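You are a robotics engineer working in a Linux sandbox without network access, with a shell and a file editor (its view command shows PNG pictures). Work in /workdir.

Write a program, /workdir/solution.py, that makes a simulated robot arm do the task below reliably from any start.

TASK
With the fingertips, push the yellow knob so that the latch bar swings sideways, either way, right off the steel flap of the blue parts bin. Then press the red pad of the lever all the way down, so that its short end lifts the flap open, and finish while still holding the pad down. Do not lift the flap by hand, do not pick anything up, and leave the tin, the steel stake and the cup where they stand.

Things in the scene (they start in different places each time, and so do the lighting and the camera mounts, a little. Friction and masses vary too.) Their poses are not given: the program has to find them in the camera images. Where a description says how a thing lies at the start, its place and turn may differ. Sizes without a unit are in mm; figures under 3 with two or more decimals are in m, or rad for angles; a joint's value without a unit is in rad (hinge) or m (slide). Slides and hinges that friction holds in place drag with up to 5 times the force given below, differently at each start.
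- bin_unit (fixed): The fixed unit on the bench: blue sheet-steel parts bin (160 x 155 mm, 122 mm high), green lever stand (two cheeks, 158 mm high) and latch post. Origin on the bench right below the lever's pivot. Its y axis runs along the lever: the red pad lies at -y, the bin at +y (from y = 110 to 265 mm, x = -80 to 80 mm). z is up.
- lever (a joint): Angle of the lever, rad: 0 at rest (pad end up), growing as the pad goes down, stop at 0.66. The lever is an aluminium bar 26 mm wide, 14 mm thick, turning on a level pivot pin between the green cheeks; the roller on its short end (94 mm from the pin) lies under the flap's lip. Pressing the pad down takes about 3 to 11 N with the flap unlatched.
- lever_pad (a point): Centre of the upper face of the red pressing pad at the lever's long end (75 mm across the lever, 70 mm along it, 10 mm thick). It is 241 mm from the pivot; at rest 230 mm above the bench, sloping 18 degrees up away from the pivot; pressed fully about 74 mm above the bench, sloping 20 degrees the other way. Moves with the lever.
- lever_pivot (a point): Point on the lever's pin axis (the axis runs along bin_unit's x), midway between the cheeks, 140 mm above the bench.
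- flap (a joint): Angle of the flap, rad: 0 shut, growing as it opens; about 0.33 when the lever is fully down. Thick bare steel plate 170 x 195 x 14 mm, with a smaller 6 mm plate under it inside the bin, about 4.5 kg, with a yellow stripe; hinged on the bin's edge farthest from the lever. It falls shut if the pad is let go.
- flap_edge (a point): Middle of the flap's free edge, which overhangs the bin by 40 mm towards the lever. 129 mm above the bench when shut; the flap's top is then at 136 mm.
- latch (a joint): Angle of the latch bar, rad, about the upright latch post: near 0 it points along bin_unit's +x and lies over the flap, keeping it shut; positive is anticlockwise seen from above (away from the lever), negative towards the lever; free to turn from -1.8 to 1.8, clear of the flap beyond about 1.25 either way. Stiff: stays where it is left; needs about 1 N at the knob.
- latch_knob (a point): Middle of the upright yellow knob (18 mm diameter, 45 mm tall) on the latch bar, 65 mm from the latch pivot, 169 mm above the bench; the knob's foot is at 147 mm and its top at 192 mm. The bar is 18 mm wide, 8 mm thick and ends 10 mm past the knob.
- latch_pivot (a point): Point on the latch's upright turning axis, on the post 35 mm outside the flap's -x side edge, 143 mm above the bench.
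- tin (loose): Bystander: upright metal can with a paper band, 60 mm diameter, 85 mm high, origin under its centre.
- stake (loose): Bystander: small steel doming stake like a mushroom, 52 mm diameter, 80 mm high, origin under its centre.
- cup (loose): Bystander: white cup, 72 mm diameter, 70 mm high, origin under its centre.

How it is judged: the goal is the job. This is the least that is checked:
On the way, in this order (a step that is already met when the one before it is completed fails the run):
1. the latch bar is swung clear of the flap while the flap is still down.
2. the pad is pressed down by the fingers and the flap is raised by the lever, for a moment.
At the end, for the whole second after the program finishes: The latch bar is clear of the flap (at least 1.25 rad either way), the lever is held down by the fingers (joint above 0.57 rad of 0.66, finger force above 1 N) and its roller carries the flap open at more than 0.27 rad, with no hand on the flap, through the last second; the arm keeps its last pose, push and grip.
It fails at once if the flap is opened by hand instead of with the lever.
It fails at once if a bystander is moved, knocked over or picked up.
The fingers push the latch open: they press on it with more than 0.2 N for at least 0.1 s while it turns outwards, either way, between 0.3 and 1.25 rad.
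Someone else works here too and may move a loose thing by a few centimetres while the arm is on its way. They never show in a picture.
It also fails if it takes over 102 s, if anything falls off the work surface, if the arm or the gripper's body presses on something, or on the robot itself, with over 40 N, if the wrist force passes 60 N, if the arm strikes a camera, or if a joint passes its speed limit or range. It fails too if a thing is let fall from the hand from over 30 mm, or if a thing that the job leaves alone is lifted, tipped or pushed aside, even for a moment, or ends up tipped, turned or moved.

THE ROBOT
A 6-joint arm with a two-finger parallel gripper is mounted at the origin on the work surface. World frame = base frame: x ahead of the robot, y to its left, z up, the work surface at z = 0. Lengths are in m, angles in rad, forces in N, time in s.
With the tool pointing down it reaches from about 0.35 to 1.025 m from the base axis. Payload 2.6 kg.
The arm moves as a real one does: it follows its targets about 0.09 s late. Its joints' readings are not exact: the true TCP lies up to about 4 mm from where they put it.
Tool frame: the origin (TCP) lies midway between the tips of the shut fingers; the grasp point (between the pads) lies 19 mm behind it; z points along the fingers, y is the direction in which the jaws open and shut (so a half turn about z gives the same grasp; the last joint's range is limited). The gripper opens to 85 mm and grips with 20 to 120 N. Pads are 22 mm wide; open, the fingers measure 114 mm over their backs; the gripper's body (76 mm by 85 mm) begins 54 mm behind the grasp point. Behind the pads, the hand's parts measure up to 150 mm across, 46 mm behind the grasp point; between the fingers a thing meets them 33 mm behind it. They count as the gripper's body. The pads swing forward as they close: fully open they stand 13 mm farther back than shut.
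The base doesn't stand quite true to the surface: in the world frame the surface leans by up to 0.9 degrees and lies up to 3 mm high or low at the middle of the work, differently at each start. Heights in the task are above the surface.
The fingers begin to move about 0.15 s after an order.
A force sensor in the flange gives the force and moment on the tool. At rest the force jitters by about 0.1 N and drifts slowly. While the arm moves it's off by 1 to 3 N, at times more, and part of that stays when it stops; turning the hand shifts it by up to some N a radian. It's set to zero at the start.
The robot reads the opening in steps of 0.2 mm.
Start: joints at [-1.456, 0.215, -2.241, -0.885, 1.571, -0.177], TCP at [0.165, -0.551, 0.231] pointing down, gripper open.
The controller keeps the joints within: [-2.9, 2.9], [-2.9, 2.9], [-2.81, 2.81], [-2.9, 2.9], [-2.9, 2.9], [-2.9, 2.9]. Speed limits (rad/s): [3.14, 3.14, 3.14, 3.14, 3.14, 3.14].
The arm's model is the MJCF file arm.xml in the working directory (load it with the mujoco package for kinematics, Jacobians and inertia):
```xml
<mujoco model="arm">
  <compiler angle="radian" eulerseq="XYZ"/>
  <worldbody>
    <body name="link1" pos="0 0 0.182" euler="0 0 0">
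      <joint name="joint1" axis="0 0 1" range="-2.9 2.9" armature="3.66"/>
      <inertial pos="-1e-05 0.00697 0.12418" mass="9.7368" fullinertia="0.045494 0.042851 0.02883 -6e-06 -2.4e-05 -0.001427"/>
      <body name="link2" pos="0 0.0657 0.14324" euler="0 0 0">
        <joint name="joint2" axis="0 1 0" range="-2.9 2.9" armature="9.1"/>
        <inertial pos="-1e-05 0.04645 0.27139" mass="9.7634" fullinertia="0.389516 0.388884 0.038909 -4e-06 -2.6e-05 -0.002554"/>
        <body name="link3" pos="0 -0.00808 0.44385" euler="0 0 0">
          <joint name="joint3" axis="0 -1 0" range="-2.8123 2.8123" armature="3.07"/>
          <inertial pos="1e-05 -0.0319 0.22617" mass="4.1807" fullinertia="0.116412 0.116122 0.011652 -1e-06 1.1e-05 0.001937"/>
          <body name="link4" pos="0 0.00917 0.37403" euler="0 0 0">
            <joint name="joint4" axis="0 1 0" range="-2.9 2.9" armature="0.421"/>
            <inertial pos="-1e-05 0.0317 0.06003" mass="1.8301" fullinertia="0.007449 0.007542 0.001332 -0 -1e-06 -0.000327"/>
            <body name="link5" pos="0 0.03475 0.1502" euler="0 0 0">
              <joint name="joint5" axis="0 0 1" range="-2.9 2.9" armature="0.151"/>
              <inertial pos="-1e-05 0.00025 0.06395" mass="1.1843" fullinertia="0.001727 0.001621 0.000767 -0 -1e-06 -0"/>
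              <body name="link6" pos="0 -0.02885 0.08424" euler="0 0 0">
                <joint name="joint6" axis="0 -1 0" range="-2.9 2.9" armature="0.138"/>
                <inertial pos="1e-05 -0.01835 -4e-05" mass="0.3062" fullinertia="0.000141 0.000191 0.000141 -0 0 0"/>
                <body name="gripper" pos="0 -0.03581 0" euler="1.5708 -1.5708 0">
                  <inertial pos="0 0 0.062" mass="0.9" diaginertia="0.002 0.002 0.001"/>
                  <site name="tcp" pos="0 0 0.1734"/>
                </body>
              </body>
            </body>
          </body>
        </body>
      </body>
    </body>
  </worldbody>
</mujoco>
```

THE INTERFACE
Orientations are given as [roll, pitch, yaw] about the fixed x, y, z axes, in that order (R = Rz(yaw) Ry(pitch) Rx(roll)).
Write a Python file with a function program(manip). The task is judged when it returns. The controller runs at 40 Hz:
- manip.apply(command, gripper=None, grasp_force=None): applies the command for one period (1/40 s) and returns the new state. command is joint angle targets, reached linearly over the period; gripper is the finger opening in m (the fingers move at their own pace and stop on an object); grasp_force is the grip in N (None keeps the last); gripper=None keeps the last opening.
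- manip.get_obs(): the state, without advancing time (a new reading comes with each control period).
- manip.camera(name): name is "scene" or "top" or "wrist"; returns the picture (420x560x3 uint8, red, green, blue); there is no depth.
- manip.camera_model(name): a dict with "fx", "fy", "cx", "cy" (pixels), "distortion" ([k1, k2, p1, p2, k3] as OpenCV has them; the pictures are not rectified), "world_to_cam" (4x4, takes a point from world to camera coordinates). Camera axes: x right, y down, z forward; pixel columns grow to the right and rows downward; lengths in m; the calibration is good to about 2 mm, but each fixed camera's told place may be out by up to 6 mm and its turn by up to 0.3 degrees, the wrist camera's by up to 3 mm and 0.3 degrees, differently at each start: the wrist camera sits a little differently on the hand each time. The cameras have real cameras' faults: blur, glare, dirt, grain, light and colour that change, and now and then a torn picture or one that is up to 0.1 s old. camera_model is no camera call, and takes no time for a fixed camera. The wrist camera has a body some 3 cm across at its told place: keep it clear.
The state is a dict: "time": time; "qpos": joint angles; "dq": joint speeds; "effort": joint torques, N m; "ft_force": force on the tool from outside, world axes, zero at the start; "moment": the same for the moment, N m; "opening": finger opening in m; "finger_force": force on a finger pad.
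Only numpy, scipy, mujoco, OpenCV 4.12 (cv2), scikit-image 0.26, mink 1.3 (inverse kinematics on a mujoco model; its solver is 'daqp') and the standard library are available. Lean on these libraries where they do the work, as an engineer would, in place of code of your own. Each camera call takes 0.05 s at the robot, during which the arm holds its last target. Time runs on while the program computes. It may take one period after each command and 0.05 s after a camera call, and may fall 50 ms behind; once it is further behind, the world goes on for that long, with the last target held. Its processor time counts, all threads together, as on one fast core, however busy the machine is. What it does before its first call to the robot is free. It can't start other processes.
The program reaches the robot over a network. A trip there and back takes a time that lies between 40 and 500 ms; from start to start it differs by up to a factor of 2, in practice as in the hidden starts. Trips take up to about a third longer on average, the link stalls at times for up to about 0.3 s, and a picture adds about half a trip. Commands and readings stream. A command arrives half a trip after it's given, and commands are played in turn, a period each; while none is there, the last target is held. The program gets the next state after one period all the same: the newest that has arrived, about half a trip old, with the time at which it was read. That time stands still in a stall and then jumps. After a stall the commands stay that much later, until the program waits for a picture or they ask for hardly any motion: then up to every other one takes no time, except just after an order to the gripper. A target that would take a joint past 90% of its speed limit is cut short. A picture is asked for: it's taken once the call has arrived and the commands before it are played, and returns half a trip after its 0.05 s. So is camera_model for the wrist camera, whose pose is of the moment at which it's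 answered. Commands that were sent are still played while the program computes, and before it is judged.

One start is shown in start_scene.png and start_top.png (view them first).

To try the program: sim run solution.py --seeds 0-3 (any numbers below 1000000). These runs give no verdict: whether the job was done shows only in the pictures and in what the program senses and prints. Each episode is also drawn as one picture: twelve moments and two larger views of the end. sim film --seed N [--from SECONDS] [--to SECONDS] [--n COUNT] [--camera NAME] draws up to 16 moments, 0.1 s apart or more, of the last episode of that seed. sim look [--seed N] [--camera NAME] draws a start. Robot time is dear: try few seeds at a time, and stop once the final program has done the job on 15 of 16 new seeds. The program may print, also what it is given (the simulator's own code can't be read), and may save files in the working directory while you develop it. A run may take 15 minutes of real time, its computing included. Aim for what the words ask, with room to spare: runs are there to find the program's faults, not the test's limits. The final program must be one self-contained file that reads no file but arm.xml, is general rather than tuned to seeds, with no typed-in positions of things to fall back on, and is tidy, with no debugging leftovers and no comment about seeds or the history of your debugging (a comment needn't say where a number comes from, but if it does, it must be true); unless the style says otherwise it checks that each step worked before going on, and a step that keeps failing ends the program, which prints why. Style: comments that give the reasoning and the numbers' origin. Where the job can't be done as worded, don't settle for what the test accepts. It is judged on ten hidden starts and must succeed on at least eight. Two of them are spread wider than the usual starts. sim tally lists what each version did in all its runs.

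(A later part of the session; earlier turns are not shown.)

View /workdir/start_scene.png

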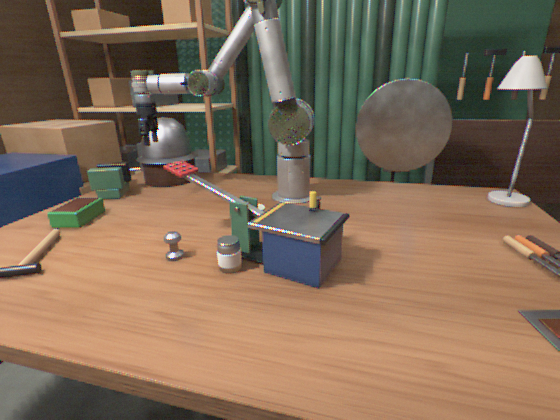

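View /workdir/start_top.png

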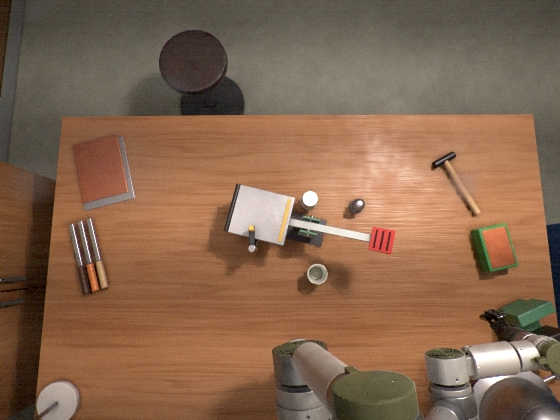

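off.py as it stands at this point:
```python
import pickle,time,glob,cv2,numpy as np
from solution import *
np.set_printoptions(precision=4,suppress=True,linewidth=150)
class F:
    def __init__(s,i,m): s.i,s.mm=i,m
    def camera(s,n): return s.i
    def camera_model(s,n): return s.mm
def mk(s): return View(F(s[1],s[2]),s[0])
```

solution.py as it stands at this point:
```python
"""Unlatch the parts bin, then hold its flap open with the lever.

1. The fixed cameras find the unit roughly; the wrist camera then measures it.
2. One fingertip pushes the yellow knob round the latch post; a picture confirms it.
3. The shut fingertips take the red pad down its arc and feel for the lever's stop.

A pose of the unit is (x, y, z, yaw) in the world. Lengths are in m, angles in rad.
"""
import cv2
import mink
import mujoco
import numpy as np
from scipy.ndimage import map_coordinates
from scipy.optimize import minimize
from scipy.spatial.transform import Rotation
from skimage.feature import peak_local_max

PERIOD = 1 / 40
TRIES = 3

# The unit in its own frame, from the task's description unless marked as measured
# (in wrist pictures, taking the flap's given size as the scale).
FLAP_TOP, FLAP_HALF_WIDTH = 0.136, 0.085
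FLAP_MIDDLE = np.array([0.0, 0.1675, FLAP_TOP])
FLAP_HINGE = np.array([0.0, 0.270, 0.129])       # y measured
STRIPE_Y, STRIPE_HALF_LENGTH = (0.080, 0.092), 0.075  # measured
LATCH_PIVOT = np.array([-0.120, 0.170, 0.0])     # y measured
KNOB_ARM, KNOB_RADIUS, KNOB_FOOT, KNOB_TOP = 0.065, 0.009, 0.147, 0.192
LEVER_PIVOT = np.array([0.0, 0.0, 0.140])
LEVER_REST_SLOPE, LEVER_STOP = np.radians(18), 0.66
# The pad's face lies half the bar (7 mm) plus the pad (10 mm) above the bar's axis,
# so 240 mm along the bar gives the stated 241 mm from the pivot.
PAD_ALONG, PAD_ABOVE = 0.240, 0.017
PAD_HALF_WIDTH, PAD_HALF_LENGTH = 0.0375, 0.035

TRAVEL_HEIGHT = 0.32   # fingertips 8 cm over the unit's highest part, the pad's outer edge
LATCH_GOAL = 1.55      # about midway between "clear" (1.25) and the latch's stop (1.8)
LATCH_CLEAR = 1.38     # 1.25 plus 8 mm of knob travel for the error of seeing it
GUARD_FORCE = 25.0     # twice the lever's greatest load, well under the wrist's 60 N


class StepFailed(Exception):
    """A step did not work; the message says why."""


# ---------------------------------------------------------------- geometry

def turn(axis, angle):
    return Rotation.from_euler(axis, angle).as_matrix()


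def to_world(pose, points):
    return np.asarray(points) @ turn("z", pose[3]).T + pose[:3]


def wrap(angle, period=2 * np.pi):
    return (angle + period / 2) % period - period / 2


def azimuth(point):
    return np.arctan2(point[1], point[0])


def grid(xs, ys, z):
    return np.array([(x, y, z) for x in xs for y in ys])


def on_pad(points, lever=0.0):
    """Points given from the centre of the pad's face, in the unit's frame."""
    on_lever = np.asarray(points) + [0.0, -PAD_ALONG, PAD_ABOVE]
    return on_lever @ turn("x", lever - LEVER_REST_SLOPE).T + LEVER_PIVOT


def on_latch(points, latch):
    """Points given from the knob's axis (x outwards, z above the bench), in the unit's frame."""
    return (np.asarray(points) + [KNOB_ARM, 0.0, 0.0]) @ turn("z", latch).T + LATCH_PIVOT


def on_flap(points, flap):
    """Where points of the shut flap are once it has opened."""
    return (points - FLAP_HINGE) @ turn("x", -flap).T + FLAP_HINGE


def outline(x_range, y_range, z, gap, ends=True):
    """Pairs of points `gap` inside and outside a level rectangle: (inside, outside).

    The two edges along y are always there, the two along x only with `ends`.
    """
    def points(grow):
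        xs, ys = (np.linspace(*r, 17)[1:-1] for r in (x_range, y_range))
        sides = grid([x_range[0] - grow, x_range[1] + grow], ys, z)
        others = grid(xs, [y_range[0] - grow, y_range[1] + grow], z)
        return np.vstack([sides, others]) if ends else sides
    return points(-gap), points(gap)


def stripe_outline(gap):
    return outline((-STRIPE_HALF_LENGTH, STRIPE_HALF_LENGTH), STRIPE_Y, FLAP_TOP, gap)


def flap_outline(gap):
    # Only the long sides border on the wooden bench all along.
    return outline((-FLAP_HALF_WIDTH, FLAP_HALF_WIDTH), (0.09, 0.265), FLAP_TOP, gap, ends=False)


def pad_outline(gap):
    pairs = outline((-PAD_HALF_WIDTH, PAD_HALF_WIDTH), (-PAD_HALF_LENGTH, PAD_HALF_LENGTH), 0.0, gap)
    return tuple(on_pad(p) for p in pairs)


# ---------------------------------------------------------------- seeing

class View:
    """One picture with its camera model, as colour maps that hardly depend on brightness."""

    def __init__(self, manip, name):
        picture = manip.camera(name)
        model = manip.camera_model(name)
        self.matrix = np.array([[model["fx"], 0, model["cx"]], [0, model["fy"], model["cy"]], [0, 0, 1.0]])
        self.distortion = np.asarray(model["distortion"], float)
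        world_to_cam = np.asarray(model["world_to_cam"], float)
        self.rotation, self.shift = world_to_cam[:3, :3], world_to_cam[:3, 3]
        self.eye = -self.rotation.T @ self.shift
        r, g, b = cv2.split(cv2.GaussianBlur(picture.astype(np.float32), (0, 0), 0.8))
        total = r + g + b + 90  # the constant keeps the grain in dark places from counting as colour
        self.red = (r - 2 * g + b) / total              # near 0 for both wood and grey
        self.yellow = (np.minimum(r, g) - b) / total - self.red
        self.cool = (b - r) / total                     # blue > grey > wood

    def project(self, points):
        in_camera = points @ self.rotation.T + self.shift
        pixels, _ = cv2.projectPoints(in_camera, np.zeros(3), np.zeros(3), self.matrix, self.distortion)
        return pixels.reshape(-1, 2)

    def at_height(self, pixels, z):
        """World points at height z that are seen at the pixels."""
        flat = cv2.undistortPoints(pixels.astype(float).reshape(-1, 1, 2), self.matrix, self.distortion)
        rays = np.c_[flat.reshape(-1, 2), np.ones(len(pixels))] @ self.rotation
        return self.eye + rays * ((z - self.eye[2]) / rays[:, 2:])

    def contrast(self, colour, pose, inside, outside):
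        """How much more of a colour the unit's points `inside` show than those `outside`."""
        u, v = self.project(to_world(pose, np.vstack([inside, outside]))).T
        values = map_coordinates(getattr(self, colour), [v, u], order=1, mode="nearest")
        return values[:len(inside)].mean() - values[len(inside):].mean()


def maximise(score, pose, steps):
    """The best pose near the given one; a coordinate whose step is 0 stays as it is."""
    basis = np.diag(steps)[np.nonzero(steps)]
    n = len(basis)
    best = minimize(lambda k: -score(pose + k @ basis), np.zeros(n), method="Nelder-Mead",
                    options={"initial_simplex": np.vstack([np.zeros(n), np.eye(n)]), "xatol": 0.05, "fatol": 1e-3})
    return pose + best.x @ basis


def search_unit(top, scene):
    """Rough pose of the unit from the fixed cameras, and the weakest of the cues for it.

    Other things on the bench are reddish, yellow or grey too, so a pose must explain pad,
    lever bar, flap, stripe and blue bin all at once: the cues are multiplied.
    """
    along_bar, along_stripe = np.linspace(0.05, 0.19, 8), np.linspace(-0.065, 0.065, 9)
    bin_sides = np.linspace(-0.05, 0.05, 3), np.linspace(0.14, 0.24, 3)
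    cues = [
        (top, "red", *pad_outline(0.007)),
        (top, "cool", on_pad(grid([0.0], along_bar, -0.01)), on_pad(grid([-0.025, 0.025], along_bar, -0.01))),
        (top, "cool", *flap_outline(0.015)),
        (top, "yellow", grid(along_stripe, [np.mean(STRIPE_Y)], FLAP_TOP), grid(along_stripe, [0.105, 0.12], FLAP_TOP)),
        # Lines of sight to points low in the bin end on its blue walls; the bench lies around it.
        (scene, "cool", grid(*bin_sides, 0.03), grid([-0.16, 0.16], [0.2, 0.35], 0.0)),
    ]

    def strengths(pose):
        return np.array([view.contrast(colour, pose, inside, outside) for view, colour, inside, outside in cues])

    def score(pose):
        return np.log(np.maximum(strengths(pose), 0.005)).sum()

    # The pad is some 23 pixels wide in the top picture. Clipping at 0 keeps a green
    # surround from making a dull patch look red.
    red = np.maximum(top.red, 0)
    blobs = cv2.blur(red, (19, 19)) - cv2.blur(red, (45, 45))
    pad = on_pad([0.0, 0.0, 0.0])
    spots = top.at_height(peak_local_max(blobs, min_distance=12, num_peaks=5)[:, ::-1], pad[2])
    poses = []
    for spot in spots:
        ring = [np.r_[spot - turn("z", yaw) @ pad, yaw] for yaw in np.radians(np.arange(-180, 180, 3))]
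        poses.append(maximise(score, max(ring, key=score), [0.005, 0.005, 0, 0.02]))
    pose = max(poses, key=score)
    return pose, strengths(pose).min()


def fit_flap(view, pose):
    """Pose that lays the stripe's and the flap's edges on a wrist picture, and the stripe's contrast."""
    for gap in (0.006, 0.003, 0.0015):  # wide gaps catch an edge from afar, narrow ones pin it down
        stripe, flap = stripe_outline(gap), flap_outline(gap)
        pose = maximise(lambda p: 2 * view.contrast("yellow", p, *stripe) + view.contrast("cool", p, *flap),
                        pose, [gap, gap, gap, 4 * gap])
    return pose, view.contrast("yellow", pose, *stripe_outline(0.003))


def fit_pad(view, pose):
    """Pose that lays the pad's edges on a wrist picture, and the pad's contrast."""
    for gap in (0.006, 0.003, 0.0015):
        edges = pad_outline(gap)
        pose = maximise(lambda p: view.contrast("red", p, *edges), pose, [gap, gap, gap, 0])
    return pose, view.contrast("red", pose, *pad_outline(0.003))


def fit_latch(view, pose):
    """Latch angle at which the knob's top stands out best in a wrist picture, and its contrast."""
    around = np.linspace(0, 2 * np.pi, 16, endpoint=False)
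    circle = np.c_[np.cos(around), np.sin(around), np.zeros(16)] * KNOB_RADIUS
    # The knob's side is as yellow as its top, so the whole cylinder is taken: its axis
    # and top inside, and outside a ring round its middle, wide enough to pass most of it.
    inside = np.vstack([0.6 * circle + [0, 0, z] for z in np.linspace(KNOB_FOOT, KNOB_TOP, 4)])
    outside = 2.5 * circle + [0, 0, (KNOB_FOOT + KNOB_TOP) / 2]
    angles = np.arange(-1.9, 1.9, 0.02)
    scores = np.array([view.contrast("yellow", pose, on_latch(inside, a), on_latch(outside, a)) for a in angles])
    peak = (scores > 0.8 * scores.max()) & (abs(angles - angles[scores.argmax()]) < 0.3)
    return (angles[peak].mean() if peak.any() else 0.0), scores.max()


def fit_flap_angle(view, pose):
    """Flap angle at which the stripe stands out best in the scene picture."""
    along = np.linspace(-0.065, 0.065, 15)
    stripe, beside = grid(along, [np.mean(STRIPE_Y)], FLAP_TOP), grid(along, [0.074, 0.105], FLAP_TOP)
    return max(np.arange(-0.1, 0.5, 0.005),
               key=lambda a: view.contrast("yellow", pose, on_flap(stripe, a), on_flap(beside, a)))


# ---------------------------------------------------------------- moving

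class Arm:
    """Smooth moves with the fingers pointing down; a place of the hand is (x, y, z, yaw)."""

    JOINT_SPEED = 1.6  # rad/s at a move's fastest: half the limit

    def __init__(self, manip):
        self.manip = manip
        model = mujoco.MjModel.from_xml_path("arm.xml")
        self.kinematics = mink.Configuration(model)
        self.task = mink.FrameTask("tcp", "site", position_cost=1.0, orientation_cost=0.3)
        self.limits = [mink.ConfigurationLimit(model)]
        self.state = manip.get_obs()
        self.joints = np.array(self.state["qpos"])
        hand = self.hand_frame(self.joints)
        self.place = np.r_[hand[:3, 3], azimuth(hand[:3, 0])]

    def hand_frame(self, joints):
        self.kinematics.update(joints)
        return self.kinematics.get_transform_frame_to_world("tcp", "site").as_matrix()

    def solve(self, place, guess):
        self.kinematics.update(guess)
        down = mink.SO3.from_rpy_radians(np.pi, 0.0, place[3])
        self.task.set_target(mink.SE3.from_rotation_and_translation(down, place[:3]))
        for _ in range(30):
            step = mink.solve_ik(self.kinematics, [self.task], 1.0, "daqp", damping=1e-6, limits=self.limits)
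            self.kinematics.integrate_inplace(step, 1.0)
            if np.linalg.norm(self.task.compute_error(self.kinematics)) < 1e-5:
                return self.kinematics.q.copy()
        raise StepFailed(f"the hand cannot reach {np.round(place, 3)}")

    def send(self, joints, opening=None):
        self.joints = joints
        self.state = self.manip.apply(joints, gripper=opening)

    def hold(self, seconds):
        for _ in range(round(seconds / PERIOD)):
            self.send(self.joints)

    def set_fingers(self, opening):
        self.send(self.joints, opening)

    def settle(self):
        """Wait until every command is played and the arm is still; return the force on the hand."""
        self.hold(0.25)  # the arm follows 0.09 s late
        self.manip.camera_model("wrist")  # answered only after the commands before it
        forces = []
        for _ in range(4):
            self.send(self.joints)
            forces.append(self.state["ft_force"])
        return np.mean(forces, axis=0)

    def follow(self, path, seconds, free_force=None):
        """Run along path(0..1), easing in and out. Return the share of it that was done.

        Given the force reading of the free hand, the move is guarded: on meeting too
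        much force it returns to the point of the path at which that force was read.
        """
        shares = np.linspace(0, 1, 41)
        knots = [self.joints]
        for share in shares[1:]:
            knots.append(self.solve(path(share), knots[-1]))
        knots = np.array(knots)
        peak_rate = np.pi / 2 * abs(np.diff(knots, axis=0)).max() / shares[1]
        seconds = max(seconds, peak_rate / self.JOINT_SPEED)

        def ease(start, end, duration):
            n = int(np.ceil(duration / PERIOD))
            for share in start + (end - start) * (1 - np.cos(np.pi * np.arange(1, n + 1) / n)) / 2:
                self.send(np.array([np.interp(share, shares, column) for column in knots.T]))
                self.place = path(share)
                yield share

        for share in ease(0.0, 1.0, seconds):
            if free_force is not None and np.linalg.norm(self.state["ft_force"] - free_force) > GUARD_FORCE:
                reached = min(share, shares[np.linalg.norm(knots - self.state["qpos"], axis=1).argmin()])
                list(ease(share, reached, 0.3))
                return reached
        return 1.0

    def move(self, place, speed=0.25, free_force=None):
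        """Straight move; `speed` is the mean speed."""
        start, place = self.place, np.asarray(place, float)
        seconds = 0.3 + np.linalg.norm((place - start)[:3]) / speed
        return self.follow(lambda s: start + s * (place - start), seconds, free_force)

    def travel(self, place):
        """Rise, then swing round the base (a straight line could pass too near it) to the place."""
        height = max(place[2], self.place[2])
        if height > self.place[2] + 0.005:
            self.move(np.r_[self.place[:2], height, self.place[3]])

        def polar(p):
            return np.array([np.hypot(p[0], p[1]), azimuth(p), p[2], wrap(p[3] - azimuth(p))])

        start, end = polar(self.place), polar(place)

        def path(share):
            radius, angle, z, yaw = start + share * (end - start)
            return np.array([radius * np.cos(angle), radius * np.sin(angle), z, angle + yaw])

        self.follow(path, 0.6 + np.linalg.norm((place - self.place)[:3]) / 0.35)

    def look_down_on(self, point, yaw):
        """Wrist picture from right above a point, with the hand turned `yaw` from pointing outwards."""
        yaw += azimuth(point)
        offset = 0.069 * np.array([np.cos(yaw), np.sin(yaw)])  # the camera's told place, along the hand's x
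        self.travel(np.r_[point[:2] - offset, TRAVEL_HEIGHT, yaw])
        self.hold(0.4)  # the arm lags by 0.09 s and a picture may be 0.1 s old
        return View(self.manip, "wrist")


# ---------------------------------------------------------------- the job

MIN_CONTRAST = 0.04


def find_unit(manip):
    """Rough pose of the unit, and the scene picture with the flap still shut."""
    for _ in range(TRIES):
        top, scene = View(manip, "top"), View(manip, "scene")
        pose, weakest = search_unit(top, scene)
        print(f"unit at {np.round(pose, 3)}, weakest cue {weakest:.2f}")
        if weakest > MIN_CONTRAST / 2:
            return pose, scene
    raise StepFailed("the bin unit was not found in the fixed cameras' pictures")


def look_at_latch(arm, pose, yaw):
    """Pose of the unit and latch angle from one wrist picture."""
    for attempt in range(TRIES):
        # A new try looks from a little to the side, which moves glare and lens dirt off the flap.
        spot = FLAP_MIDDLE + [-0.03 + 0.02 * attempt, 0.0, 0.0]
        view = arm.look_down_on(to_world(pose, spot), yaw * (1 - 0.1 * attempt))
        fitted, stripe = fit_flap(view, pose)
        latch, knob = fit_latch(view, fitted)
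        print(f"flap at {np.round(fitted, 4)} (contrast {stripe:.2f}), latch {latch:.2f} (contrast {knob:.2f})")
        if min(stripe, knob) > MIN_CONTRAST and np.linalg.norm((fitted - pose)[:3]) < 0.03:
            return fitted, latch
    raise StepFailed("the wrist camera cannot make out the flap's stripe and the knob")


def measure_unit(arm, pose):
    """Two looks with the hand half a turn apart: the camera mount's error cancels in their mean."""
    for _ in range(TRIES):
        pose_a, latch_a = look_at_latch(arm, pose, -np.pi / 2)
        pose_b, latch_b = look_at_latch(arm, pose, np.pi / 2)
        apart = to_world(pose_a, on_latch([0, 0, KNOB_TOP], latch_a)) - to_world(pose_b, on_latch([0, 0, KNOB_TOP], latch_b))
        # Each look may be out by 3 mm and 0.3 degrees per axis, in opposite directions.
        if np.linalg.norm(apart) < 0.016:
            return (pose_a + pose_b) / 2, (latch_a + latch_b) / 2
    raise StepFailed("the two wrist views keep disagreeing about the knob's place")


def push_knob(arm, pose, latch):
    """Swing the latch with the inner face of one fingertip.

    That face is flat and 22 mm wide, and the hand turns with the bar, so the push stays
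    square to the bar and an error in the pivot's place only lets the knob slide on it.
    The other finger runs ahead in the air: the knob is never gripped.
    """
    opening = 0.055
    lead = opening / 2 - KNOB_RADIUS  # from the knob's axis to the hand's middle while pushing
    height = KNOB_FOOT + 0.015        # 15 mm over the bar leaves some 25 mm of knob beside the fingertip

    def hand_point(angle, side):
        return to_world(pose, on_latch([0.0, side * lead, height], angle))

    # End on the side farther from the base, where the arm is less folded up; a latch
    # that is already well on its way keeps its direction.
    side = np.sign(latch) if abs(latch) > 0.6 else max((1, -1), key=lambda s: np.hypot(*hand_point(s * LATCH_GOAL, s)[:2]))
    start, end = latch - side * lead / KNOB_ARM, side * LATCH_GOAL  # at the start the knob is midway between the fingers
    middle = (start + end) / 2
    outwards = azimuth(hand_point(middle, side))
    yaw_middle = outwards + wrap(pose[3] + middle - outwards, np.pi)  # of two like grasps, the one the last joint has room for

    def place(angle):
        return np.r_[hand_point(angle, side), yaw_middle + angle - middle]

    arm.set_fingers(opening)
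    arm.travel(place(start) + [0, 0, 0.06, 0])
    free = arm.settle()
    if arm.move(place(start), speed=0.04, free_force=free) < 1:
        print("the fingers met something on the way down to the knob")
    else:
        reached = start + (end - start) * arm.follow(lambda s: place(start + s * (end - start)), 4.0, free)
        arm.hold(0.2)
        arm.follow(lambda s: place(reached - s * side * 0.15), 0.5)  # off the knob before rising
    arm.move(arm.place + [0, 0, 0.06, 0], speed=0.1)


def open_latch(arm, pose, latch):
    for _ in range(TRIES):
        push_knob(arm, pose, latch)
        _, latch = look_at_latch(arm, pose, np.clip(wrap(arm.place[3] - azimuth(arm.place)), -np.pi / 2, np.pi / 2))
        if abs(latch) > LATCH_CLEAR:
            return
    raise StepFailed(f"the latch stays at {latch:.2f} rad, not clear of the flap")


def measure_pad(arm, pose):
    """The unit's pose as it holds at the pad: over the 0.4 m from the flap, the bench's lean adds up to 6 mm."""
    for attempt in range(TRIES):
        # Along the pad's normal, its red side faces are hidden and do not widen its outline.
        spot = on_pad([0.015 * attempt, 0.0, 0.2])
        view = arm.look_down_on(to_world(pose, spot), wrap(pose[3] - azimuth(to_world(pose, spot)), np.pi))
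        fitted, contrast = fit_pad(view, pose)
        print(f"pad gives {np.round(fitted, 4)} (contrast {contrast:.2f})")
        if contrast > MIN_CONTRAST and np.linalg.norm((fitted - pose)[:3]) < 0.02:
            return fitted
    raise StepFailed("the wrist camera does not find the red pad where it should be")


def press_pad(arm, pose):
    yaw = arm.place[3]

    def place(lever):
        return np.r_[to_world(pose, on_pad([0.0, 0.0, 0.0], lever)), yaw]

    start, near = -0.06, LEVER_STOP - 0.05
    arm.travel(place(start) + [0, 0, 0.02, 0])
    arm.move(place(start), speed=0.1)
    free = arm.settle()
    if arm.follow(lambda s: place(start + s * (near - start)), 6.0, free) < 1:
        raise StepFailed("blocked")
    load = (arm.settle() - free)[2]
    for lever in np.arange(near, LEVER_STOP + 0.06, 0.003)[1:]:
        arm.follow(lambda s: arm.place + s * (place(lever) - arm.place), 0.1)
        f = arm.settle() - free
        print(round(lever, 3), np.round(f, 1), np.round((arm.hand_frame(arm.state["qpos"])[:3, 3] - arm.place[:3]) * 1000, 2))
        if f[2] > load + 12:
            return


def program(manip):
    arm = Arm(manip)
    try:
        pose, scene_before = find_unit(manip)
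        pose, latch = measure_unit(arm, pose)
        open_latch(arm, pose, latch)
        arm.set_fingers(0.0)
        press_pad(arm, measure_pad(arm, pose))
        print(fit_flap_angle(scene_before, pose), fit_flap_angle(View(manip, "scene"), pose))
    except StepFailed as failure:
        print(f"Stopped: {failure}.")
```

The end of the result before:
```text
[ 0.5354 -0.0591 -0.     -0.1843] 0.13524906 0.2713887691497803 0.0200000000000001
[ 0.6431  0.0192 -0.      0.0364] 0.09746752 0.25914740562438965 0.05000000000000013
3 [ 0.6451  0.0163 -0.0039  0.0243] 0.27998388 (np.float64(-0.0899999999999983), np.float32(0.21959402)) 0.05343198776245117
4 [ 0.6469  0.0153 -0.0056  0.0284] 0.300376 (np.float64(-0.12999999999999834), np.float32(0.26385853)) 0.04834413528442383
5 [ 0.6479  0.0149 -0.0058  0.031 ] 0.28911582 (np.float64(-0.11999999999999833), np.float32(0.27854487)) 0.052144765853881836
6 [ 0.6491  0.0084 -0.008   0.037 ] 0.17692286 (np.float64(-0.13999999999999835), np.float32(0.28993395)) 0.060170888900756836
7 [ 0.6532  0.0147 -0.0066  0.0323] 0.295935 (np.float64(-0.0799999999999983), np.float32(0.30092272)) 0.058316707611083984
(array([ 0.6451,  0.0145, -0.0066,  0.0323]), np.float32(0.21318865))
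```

```bash
cd /workdir; cat solution.py wrap.txt > dev.py; sim run dev.py --seeds 9
```

```text
seed 9: ran (45.88 s, 0.52 s of it while the program computed)
  peaks (forces smoothed over 0.04 s; joint_speed as a share of its limit): {'wrist_N': 28.09, 'joint_speed': 0.51}
  printed:
    unit at [ 0.535 -0.059 -0.    -0.182], weakest cue 0.14
    flap at [ 0.5299 -0.0647 -0.0038 -0.1804] (contrast 0.19), latch 0.15 (contrast 0.17)
    flap at [ 0.5297 -0.064  -0.0051 -0.1818] (contrast 0.23), latch 0.13 (contrast 0.15)
    flap at [ 0.5303 -0.0643 -0.0049 -0.1813] (contrast 0.22), latch 1.60 (contrast 0.10)
    pad gives [ 0.5268 -0.0635 -0.0068 -0.1811] (contrast 0.19)
    0.613 [0.8 3.1 6.9] [ 0.58 -3.55  0.74]
    0.616 [0.2 2.9 7.3] [ 0.6  -3.55  0.71]
    0.619 [0.7 2.3 6. ] [ 0.49 -3.78  0.64]
    0.622 [-0.2  2.9  7. ] [ 0.56 -3.82  0.75]
    0.625 [1.  2.8 6.7] [ 0.49 -3.79  0.74]
    0.628 [0.4 2.3 7. ] [ 0.5  -3.75  0.73]
    0.631 [0.2 3.  6.8] [ 0.51 -3.76  0.68]
    0.634 [0.1 2.6 6.5] [ 0.52 -3.74  0.65]
    0.637 [0.8 2.8 6.7] [ 0.48 -3.73  0.68]
    0.64 [-3.4  4.7 12.5] [ 0.62 -3.94  1.2 ]
    0.643 [-5.5  6.5 18.1] [ 0.68 -4.12  1.75]
    0.646 [-10.3   8.6  24.4] [ 0.79 -4.33  2.29]
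    0.015000000000000097 0.3200000000000004
    d/r_000_745.pkl
seed 9 drawn, picture: /workdir/pics/film_4_9.png
1 run
```

View /workdir/pics/film_4_9.png

```bash
cd /workdir; cat > pl.py <<'E'
from off import *
import sys
pics,log=pickle.load(open(sys.argv[1],'rb'))
class M:
    def get_obs(s): return log[0][1]
a=Arm(M())
t=np.array([o['time'] for q,o in log]);Fo=np.array([o['ft_force'] for q,o in log]);C=np.array([a.hand_frame(q)[:3,3] for q,o in log]);P=np.array([a.hand_frame(o['qpos'])[:3,3] for q,o in log])
W=1680;im=np.full((500,W,3),255,'u1')
def pl(y,c,s,o): cv2.polylines(im,[np.c_[t/t[-1]*W,o-y*s].astype('i4')],False,c,1)
for k in range(-10,31,5): cv2.line(im,(0,350-k*10),(W,350-k*10),(220,220,220)); cv2.putText(im,str(k),(0,350-k*10),0,.4,(0,0,0))
for k in range(0,int(t[-1]),5): cv2.putText(im,str(k),(int(k/t[-1]*W),495),0,.4,(0,0,0))
for i,c in enumerate([(0,0,255),(0,160,0),(255,0,0)]): pl(Fo[:,i],c,10,350)
pl(P[:,2],(0,0,0),1000,400)
ims=[p[1][...,::-1] for p in pics if p[0]!='top'][-6:]
cv2.imwrite('m.png',np.vstack([im,np.hstack(ims[:3]),np.hstack(ims[3:])]))
if len(sys.argv)>2:
    for i in range(0,len(t),6):
        if float(sys.argv[2])<t[i]<float(sys.argv[3]): print(round(t[i],2),C[i],(P[i]-C[i])*1000,Fo[i].round(1),log[i][1]['opening'],log[i][1]['finger_force'])
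E
python pl.py d/r_000_745.pkl 26 40
```

View /workdir/m.png

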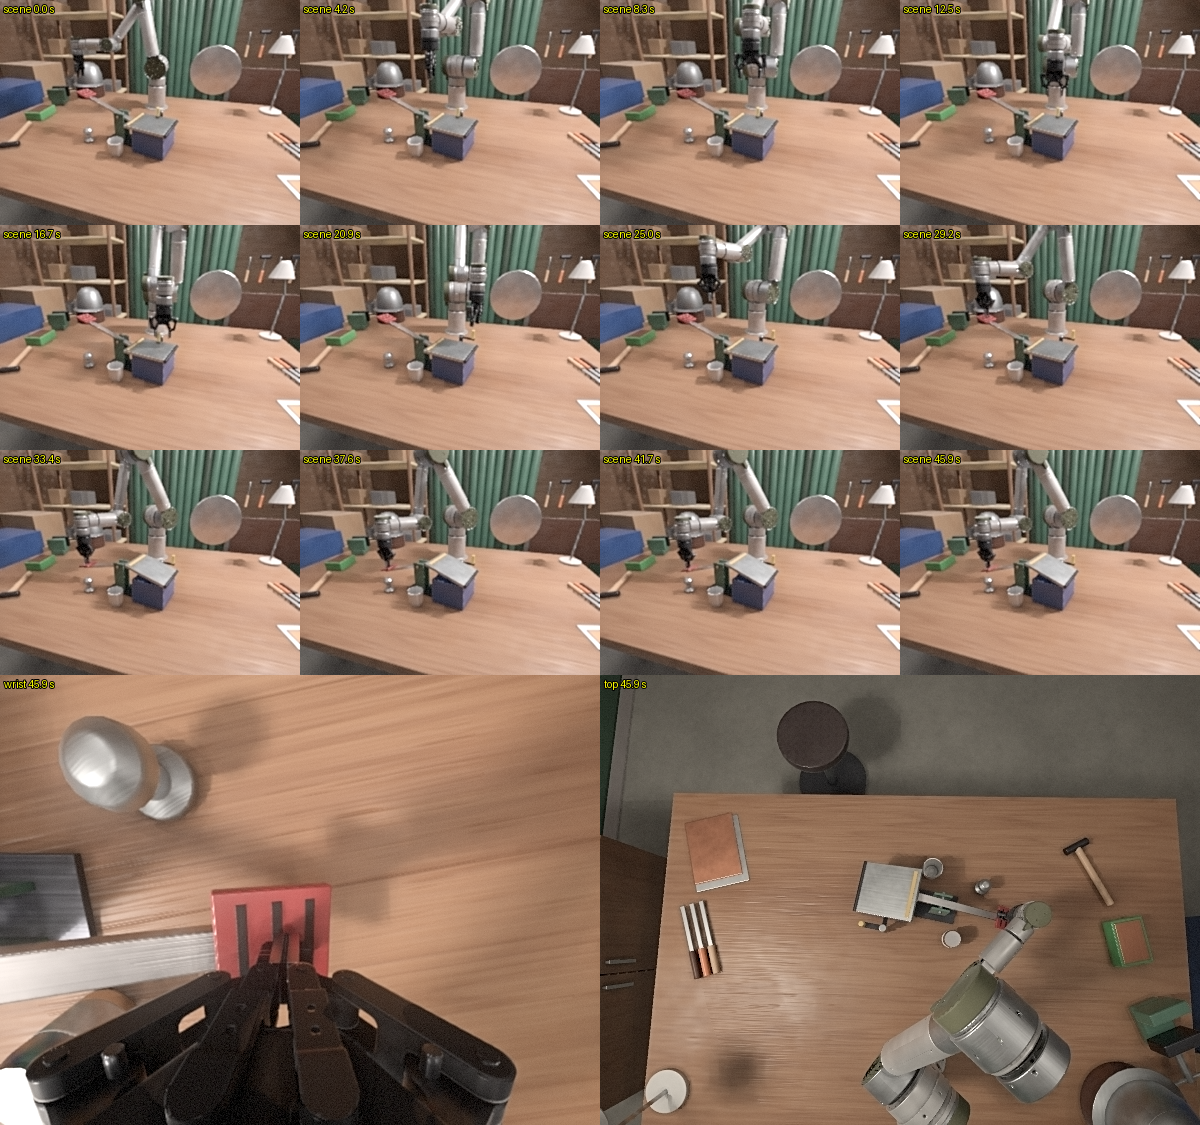

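```text
26.33 [ 0.4333 -0.211   0.3195] [-0.3928  0.3931  0.5107] [-0.3  1.8 -0. ] 0.0 0.0
26.45 [ 0.4393 -0.2175  0.313 ] [-6.3972  6.9437  7.0623] [-0.3  1.9 -0.1] 0.0 0.0
26.62 [ 0.4508 -0.2305  0.3002] [-17.917   19.9511  19.8412] [-0.4  2.1 -0.2] 0.0 0.0
26.78 [ 0.4646 -0.247   0.2844] [-29.5059  34.1461  33.5547] [-1.5  2.5  0.8] 0.0 0.0
26.92 [ 0.4772 -0.2629  0.2696] [-35.1577  41.588   35.7413] [-1.3  2.1  0.7] 0.0 0.0
27.08 [ 0.4854 -0.274   0.2596] [-29.492   36.2908  29.8078] [ 0.3  1.2 -0.3] 0.0 0.0
27.23 [ 0.4877 -0.2771  0.2566] [-17.8682  21.8897  15.2975] [-0.6  2.8 -0.1] 0.0 0.0
27.36 [ 0.4877 -0.2771  0.2518] [-9.2262 10.3671  8.9594] [-0.1  1.3 -0.2] 0.0 0.0
27.51 [ 0.4877 -0.2771  0.2431] [-3.0873  2.2997 11.2216] [-1.2  1.8 -0.4] 0.0 0.0
27.68 [ 0.4877 -0.2771  0.2372] [-0.0429  0.0081 18.566 ] [-1.   2.6 -0. ] 0.0 0.0
27.82 [ 0.4877 -0.2771  0.2368] [ 2.0699 -1.9232 14.5538] [-1.   1.7  0.8] 0.0 0.0
27.98 [ 0.4877 -0.2771  0.2368] [ 0.1919 -0.3934  2.649 ] [-0.8  1.4  0. ] 0.0 0.0
28.43 [ 0.4877 -0.2771  0.2367] [ 0.1413 -0.3272 -0.1195] [-0.6  2.2  0.1] 0.0 0.0
28.58 [ 0.4877 -0.2773  0.2364] [-0.0885  0.0567 -0.029 ] [-0.6  2.  -0.3] 0.0 0.0
28.69 [ 0.4876 -0.2776  0.2355] [0.0007 0.423  0.8503] [-0.8  2.1  0.1] 0.0 0.0
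28.88 [ 0.4875 -0.2782  0.2343] [0.1092 1.0058 2.1033] [-0.6  1.8 -0.2] 0.0 0.0
29.03 [ 0.4874 -0.279   0.2326] [0.4205 1.6453 4.0809] [-0.5  1.8 -0.1] 0.0 0.0
29.18 [ 0.4872 -0.2799  0.2304] [0.8074 2.3927 5.6063] [-0.6  1.9 -0.2] 0.0 0.0
29.29 [ 0.487  -0.281   0.2279] [0.8244 3.1365 6.469 ] [-1.2  1.8 -0.1] 0.0 0.0
29.48 [ 0.4868 -0.2823  0.2249] [0.6863 3.099  6.8499] [-0.7  1.6  0.1] 0.0 0.0
29.59 [ 0.4865 -0.2836  0.2215] [0.7106 3.4939 8.4011] [-0.6  1.4  0.5] 0.0 0.0
29.78 [ 0.4863 -0.285   0.2177] [0.9412 3.621  9.4211] [-5.7  7.4  7.6] -0.0 3.792751464061439
29.93 [ 0.486  -0.2865  0.2136] [ 0.8901  3.7908 10.091 ] [-5.3  6.9  7.6] -0.0 3.7247775332070887
30.09 [ 0.4857 -0.2881  0.2091] [ 0.8994  4.0126 10.8935] [-5.3  7.5  7.2] -0.0 3.7315874523483217
30.22 [ 0.4855 -0.2896  0.2042] [ 0.8928  4.3045 12.1361] [-5.   7.3  7.5] -0.0 3.7220190558582544
30.34 [ 0.4852 -0.2911  0.1991] [ 0.9025  4.698  13.8435] [-5.1  7.4  6.3] -0.0 3.7171325529925525
30.52 [ 0.4849 -0.2925  0.1937] [ 0.7971  4.3626 13.5252] [-6.2  7.4  7. ] -0.0 3.704725233837962
30.68 [ 0.4847 -0.2939  0.188 ] [ 0.7034  4.2244 13.8017] [-5.9  8.   6.8] -0.0 3.685410632751882
30.82 [ 0.4844 -0.2952  0.1822] [ 0.639   4.1814 14.58  ] [-5.5  8.7  7.1] -0.0 3.658714396879077
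30.98 [ 0.4842 -0.2963  0.1762] [ 0.517   3.9935 14.6045] [-6.1  9.2  6.7] -0.0 3.7034227000549436
31.13 [ 0.484  -0.2973  0.17  ] [ 0.5835  3.6603 15.0924] [-6.3  8.8  7.5] -0.0 3.7521215435117483
31.28 [ 0.4839 -0.2982  0.1638] [ 0.723   3.3047 15.8737] [-6.2  9.3  7.5] -0.0 3.791920328512788
31.43 [ 0.4837 -0.2989  0.1575] [ 0.7258  2.8073 15.7799] [-5.8  8.7  8. ] -0.0 3.7894403957761824
31.56 [ 0.4836 -0.2995  0.1512] [ 0.7501  2.5446 16.9137] [-4.7  8.5  7.1] -0.0 3.774139703018591
31.73 [ 0.4836 -0.2998  0.145 ] [ 0.8076  1.8665 15.9752] [-5.   8.7  7.6] -0.0 3.7833638864503882
31.87 [ 0.4835 -0.3001  0.1388] [ 0.8128  1.4995 16.5685] [-5.2  8.5  7.6] -0.0 3.8137431163340807
32.01 [ 0.4835 -0.3001  0.1327] [ 0.7086  1.0999 16.6174] [-5.1  8.3  8.4] 0.0 3.8651820065570064
32.18 [ 0.4835 -0.3     0.1269] [ 0.7193  0.5657 15.2648] [-4.9  8.7  7.9] 0.0 3.794592891354114
32.33 [ 0.4836 -0.2998  0.1212] [ 0.8054 -0.0223 14.9729] [-5.2  8.4  7.8] 0.0 3.7940601515583694
32.48 [ 0.4836 -0.2995  0.1158] [ 0.7185 -0.2314 14.6403] [-4.8  8.5  8.6] 0.0 3.731700824573636
32.61 [ 0.4837 -0.2991  0.1106] [ 0.8446 -0.899  14.867 ] [-4.1  8.2  8.6] 0.0 3.711553537286818
32.76 [ 0.4838 -0.2986  0.1058] [ 0.8251 -1.2557 14.3436] [-2.8  7.7  7.8] 0.0 3.5567009914666414
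32.92 [ 0.4839 -0.298   0.1013] [ 0.9143 -1.7083 13.3851] [-2.5  8.2  7.9] 0.0 3.5139519860967994
33.08 [ 0.484  -0.2974  0.0972] [ 0.9127 -2.3065 12.2968] [-1.4  7.8  8.3] 0.0 3.4298990294337273
33.22 [ 0.4841 -0.2969  0.0934] [ 0.895  -2.8712 11.6972] [-0.6  6.8  7.7] 0.0 3.3268727408722043
33.38 [ 0.4842 -0.2963  0.0901] [ 0.8233 -3.3848 10.477 ] [-0.2  7.6  8.1] 0.0 3.3027179120108485
33.52 [ 0.4843 -0.2957  0.0872] [ 0.7207 -3.9547  9.722 ] [0.7 6.8 7.9] 0.0 3.133003539405763
33.68 [ 0.4844 -0.2953  0.0847] [ 0.5583 -4.4156  8.4279] [0.5 6.  8.1] 0.0 3.1849430012516677
33.82 [ 0.4845 -0.2949  0.0827] [ 0.5338 -4.4815  7.5495] [0.6 6.3 8.2] 0.0 3.1446008873172104
33.97 [ 0.4845 -0.2945  0.0812] [ 0.5426 -4.2371  6.201 ] [0.3 6.2 8.3] 0.0 3.0685425200499594
34.13 [ 0.4846 -0.2943  0.0802] [ 0.555  -4.02    4.6405] [0.3 5.8 7.9] 0.0 3.0256541236303747
34.28 [ 0.4846 -0.2942  0.0796] [ 0.5992 -3.8105  3.4528] [0.6 6.3 8. ] 0.0 3.0033060419373214
34.43 [ 0.4846 -0.2941  0.0795] [ 0.6574 -3.4849  2.0534] [-0.1  6.2  7.7] 0.0 2.9537768522277474
34.58 [ 0.4846 -0.2941  0.0795] [ 0.6618 -3.3739  1.1717] [0.6 5.8 7.4] 0.0 2.9427951900288463
35.02 [ 0.4846 -0.2941  0.0795] [ 0.6849 -3.2609  0.7336] [0.7 6.3 7.2] 0.0 2.8648758167400956
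35.17 [ 0.4846 -0.294   0.0788] [ 0.6559 -3.417   1.4194] [0.6 5.9 7.2] 0.0 2.8621984692290425
35.33 [ 0.4846 -0.294   0.0788] [ 0.6472 -3.4121  1.4159] [0.5 6.  7.1] 0.0 2.865226676221937
35.76 [ 0.4846 -0.294   0.0788] [ 0.5793 -3.5452  0.7357] [0.1 5.1 7. ] 0.0 2.7894669491797686
35.88 [ 0.4847 -0.2938  0.0781] [ 0.5718 -3.7446  1.4665] [0.1 5.2 7.2] 0.0 2.83546598860994
36.02 [ 0.4847 -0.2938  0.0781] [ 0.5869 -3.7471  1.4888] [0.4 4.9 6.7] 0.0 2.8337745554745197
36.45 [ 0.4847 -0.2938  0.0781] [ 0.5991 -3.5483  0.7116] [-0.4  5.   7.4] 0.0 2.848668065853417
36.64 [ 0.4847 -0.2937  0.0774] [ 0.5659 -3.7276  1.4167] [-0.2  5.1  7.2] 0.0 2.8071960574015975
36.81 [ 0.4847 -0.2937  0.0774] [ 0.5941 -3.7346  1.4464] [-0.1  5.3  7. ] 0.0 2.8154249698854983
37.23 [ 0.4847 -0.2937  0.0774] [ 0.491  -3.7778  0.6355] [0.2 4.6 6.4] 0.0 2.4520620284602046
37.38 [ 0.4847 -0.2935  0.0767] [ 0.4812 -3.965   1.3719] [0.2 4.4 6.2] 0.0 2.399202558444813
37.54 [ 0.4847 -0.2935  0.0767] [ 0.47   -3.9357  1.3591] [0.3 4.6 6.3] 0.0 2.4067533714696765
37.98 [ 0.4847 -0.2935  0.0767] [ 0.5618 -3.8158  0.7507] [-0.3  4.9  7.2] 0.0 2.8545435913838446
38.1 [ 0.4848 -0.2933  0.076 ] [ 0.5186 -3.9389  1.4228] [-0.7  5.1  7.2] 0.0 2.8768377634696662
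38.28 [ 0.4848 -0.2933  0.076 ] [ 0.5309 -3.9622  1.4428] [-0.8  5.3  7. ] 0.0 2.8690085280686617
38.71 [ 0.4848 -0.2933  0.076 ] [ 0.4875 -3.7914  0.7439] [0.2 4.8 6.9] 0.0 2.778032189235091
38.86 [ 0.4848 -0.2932  0.0753] [ 0.4673 -3.9527  1.4456] [0.4 4.5 6.8] 0.0 2.7645229711197317
39.03 [ 0.4848 -0.2932  0.0753] [ 0.4772 -3.9667  1.4609] [0.5 4.9 7.1] 0.0 2.7769634616561234
39.48 [ 0.4848 -0.2932  0.0753] [ 0.5019 -3.751   0.7324] [-0.1  4.4  7.3] 0.0 2.8193706879392266
39.63 [ 0.4848 -0.293   0.0746] [ 0.4848 -3.9149  1.4201] [-0.3  4.5  6.9] 0.0 2.8290059021674097
39.77 [ 0.4848 -0.293   0.0746] [ 0.4747 -3.9212  1.4273] [-0.1  4.6  6.7] 0.0 2.8303741081617773
```

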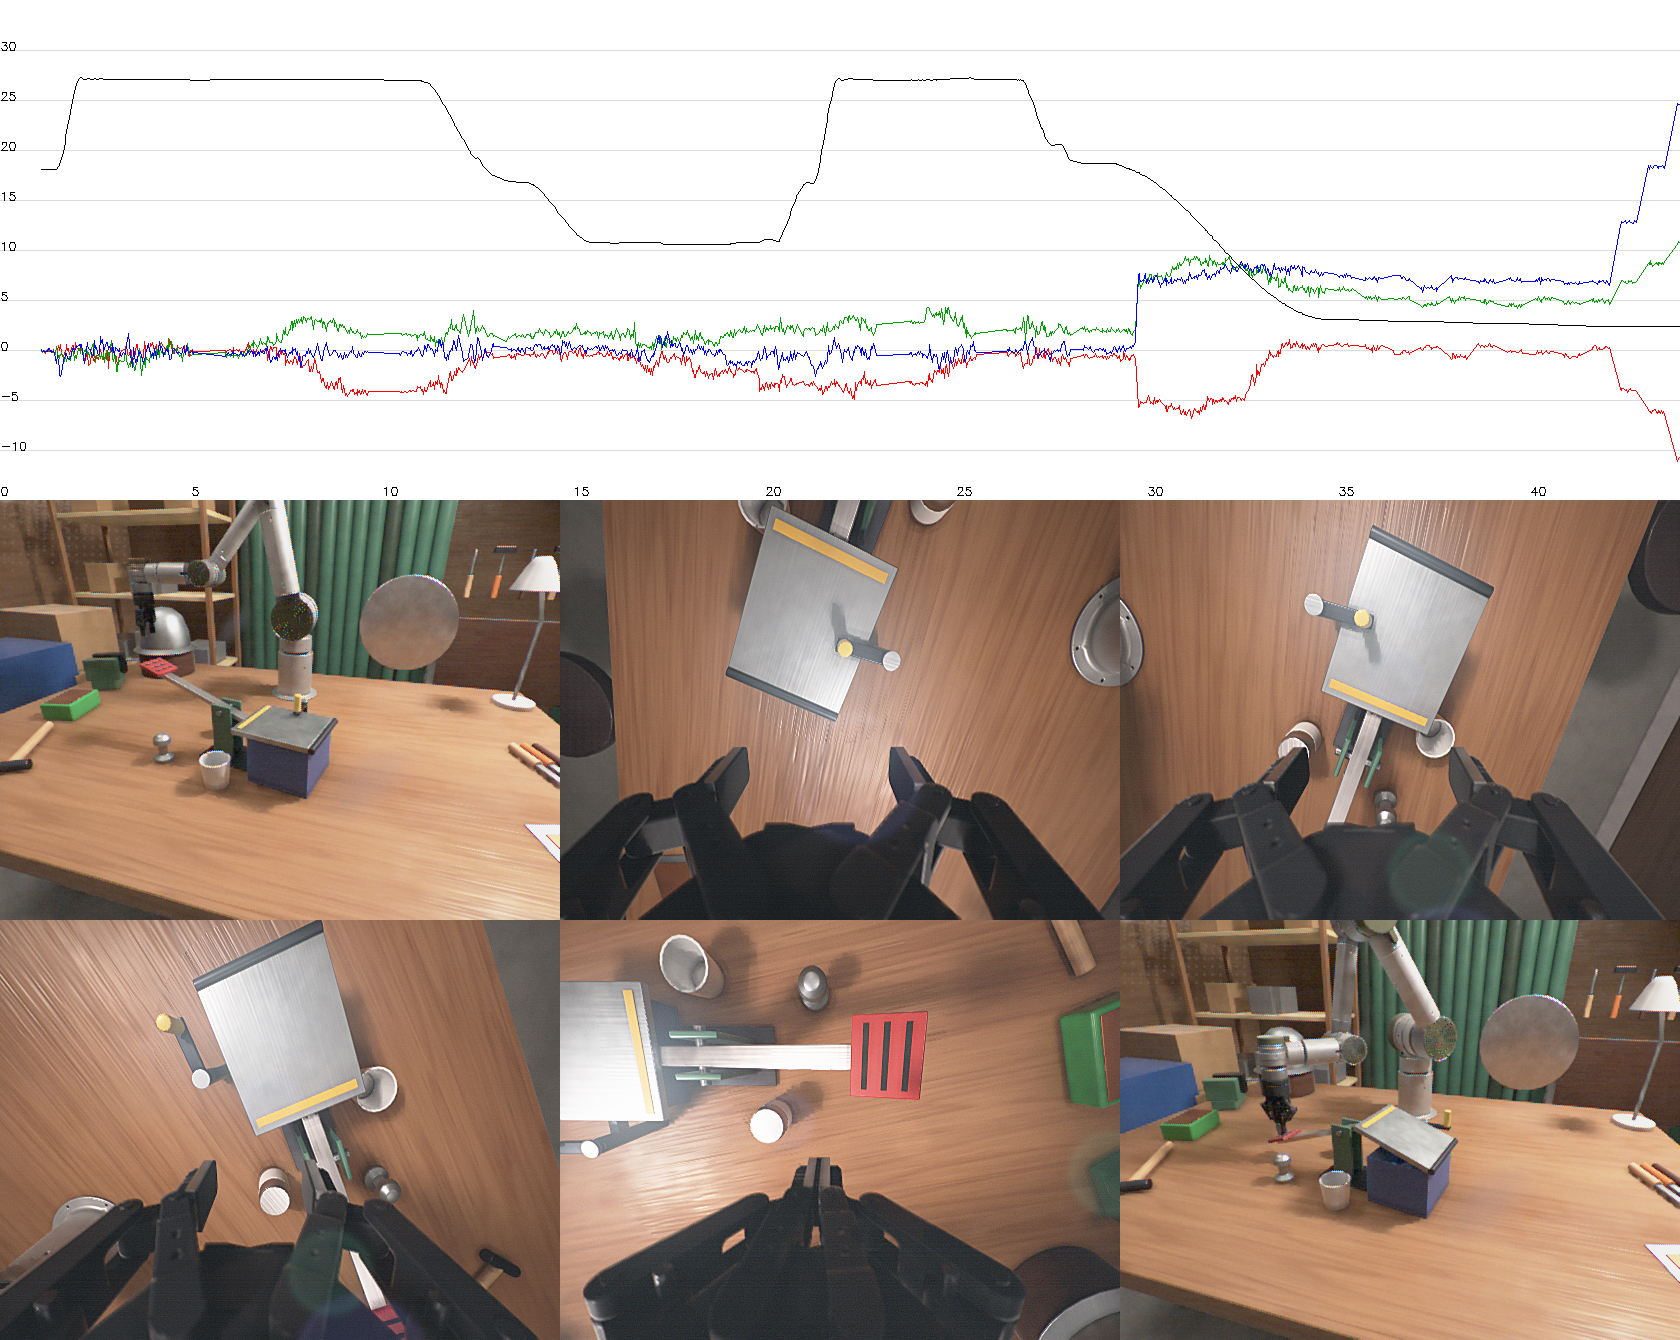

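```bash
cd /workdir; python - <<'E'
s=open('solution.py').read()
i=s.index('def press_pad')
s=s[:i]+'''def press_pad(arm, pose):
    """Take the pad down to the lever's stop and hold it there. On failure, back off and say why."""
    yaw = arm.place[3]  # as in the look at the pad: jaws along the lever

    def place(lever):
        return np.r_[to_world(pose, on_pad([0.0, 0.0, 0.0], lever)), yaw]

    # 0.01 rad of lever is 2.4 mm at the pad. The quick part starts 14 mm over the pad and ends
    # 19 mm short of the stop, which is then felt for until 12 mm past where it should be.
    above, near, deepest = -0.06, LEVER_STOP - 0.08, LEVER_STOP + 0.05
    arm.travel(place(above) + [0, 0, 0.02, 0])
    arm.move(place(above), speed=0.1)
    free = arm.settle()
    done = arm.follow(lambda s: place(above + s * (near - above)), 6.0, free)
    lever = above + done * (near - above)
    load = (arm.settle() - free)[2]
    if done < 1 or load > 18:  # the unlatched lever takes 3 to 11 N
        trouble = f"the lever is blocked at about {lever:.2f} rad"
    elif load < 1:
        trouble = "the fingers do not feel the pad"
    else:
        # A reading can be a second behind its command. At 1.5 mm/s, that overshoots by some 12 N at most.
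        carrying = free[2] + load
        while lever < deepest and arm.state["ft_force"][2] < carrying + STOP_FORCE / 2:
            lever += 0.0015 / PAD_ALONG * PERIOD
            arm.step_to(place(lever))
        # Trim the push on the stop in steps of at most 1 mm, each read at rest.
        for _ in range(12):
            extra = arm.settle()[2] - carrying
            if abs(extra - STOP_FORCE) < 3:
                print(f"lever on its stop: {load:.1f} N carry the flap, {extra:.1f} N more press on the stop")
                return None
            if lever > deepest:
                break
            lever += np.clip((STOP_FORCE - extra) / STOP_STIFFNESS, -0.001, 0.001) / PAD_ALONG
            arm.move(place(lever))
        trouble = "the lever's stop was not felt"
    arm.follow(lambda s: place(lever + s * (above - lever)), 4.0)  # along the arc, so the flap comes down gently
    return trouble


def confirm_flap(manip, pose, scene_before):
    """Compare with the picture of the shut flap, so the scene camera's own error drops out."""
    shut = fit_flap_angle(scene_before, pose)
    for _ in range(TRIES):
        opened = fit_flap_angle(View(manip, "scene"), pose) - shut
        if opened > 0.27:
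            print(f"Done: the flap is seen {opened:.2f} rad open, and the pad is held down.")
            return
    raise StepFailed(f"the lever is held on its stop, but the flap is seen only {opened:.2f} rad open")


def program(manip):
    arm = Arm(manip)
    try:
        pose, scene_before = find_unit(manip)
        for _ in range(TRIES):
            pose, latch = measure_unit(arm, pose)
            open_latch(arm, pose, latch)
            arm.set_fingers(0.0)
            trouble = press_pad(arm, measure_pad(arm, pose))
            if trouble is None:
                confirm_flap(manip, pose, scene_before)
                return
            print(trouble)
        raise StepFailed(trouble)
    except StepFailed as failure:
        print(f"Stopped: {failure}.")
'''
s=s.replace('''    for _ in range(TRIES):
        push_knob(arm, pose, latch)
        _, latch = look_at_latch(arm, pose, np.clip(wrap(arm.place[3] - azimuth(arm.place)), -np.pi / 2, np.pi / 2))
        if abs(latch) > LATCH_CLEAR:
            return
    raise StepFailed(f"the latch stays at {latch:.2f} rad, not clear of the flap")
''','''    """Push the knob until a wrist picture shows the bar clear of the flap."""
    pushes = 0
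    while abs(latch) < LATCH_CLEAR:
        if pushes == TRIES:
            raise StepFailed(f"the latch stays at {latch:.2f} rad, not clear of the flap")
        push_knob(arm, pose, latch)
        pushes += 1
        _, latch = look_at_latch(arm, pose, np.clip(wrap(arm.place[3] - azimuth(arm.place)), -np.pi / 2, np.pi / 2))
''')
s=s.replace('''    def set_fingers(''','''    def step_to(self, place):
        """One period's worth of a slow move."""
        self.send(self.solve(place, self.joints))
        self.place = place

    def set_fingers(''')
s=s.replace('''well under the wrist's 60 N
''','''well under the wrist's 60 N
STOP_FORCE = 7.0       # N on the lever's stop: well above the force sensor's 1 to 3 N of error
STOP_STIFFNESS = 8000  # N/m of arm and fingers, measured with the lever on its stop
''')
open('solution.py','w').write(s)
E
cat solution.py wrap.txt > dev.py; sim run dev.py --seeds 2-5
```

```text
seed 2: ran (47.68 s, 0.45 s of it while the program computed)
  peaks (forces smoothed over 0.04 s; joint_speed as a share of its limit): {'wrist_N': 16.41, 'joint_speed': 0.51}
  printed:
    unit at [ 0.54   0.005 -0.    -0.041], weakest cue 0.13
    flap at [ 0.533   0.0068 -0.0044 -0.0252] (contrast 0.16), latch 0.07 (contrast 0.22)
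    flap at [ 0.534   0.0018 -0.0054 -0.0255] (contrast 0.19), latch 0.05 (contrast 0.20)
    flap at [ 0.5326  0.0022 -0.0049 -0.0252] (contrast 0.20), latch 1.59 (contrast 0.16)
    pad gives [ 0.5282  0.0047 -0.0129 -0.0254] (contrast 0.20)
    lever on its stop: 7.3 N carry the flap, 7.7 N more press on the stop
    Done: the flap is seen 0.33 rad open, and the pad is held down.
    d/r_001_834.pkl
seed 3: ran (51.2 s, 0.47 s of it while the program computed)
  peaks (forces smoothed over 0.04 s; joint_speed as a share of its limit): {'wrist_N': 18.94, 'joint_speed': 0.51}
  printed:
    unit at [ 0.51   0.087 -0.     0.17 ], weakest cue 0.13
    flap at [ 0.509   0.0907 -0.0052  0.1805] (contrast 0.24), latch -0.26 (contrast 0.29)
    flap at [ 0.5074  0.0887 -0.0054  0.1801] (contrast 0.25), latch -0.26 (contrast 0.27)
    flap at [ 0.5071  0.0898 -0.0057  0.1809] (contrast 0.26), latch 1.58 (contrast 0.23)
    pad gives [ 0.5048  0.09   -0.0097  0.1803] (contrast 0.22)
    lever on its stop: 8.7 N carry the flap, 9.3 N more press on the stop
    Done: the flap is seen 0.35 rad open, and the pad is held down.
    d/r_003_815.pkl
seed 4: ran (55.13 s, 0.48 s of it while the program computed)
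  peaks (forces smoothed over 0.04 s; joint_speed as a share of its limit): {'wrist_N': 20.41, 'joint_speed': 0.51}
  printed:
    unit at [ 0.536  0.022 -0.    -0.36 ], weakest cue 0.08
    flap at [ 0.5379  0.0201 -0.0055 -0.3412] (contrast 0.29), latch 0.08 (contrast 0.34)
    flap at [ 0.5355  0.0186 -0.0058 -0.3414] (contrast 0.29), latch 0.07 (contrast 0.31)
    flap at [ 0.5349  0.0204 -0.0064 -0.3408] (contrast 0.30), latch 1.55 (contrast 0.19)
    pad gives [ 0.5336  0.0222 -0.0068 -0.3413] (contrast 0.24)
    lever on its stop: 7.1 N carry the flap, 4.9 N more press on the stop
    Done: the flap is seen 0.32 rad open, and the pad is held down.
    d/r_004_643.pkl
seed 5: ran (52.19 s, 0.51 s of it while the program computed)
  peaks (forces smoothed over 0.04 s; joint_speed as a share of its limit): {'wrist_N': 15.27, 'joint_speed': 0.51}
  printed:
    unit at [ 0.66   0.039 -0.    -0.032], weakest cue 0.12
    flap at [ 0.6608  0.0373 -0.0051 -0.0254] (contrast 0.33), latch -0.30 (contrast 0.30)
    flap at [ 0.6604  0.0405 -0.0049 -0.0252] (contrast 0.34), latch -0.30 (contrast 0.28)
    flap at [ 0.6604  0.0408 -0.0059 -0.0257] (contrast 0.34), latch 1.59 (contrast 0.19)
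    pad gives [ 0.6605  0.0366 -0.0131 -0.0253] (contrast 0.25)
    lever on its stop: 6.0 N carry the flap, 8.1 N more press on the stop
    Done: the flap is seen 0.30 rad open, and the pad is held down.
    d/r_002_59.pkl
seed 2 drawn, picture: /workdir/pics/film_8_2.png
seed 3 drawn, picture: /workdir/pics/film_8_3.png
seed 4 drawn, picture: /workdir/pics/film_8_4.png
seed 5 drawn, picture: /workdir/pics/film_8_5.png
4 run
```

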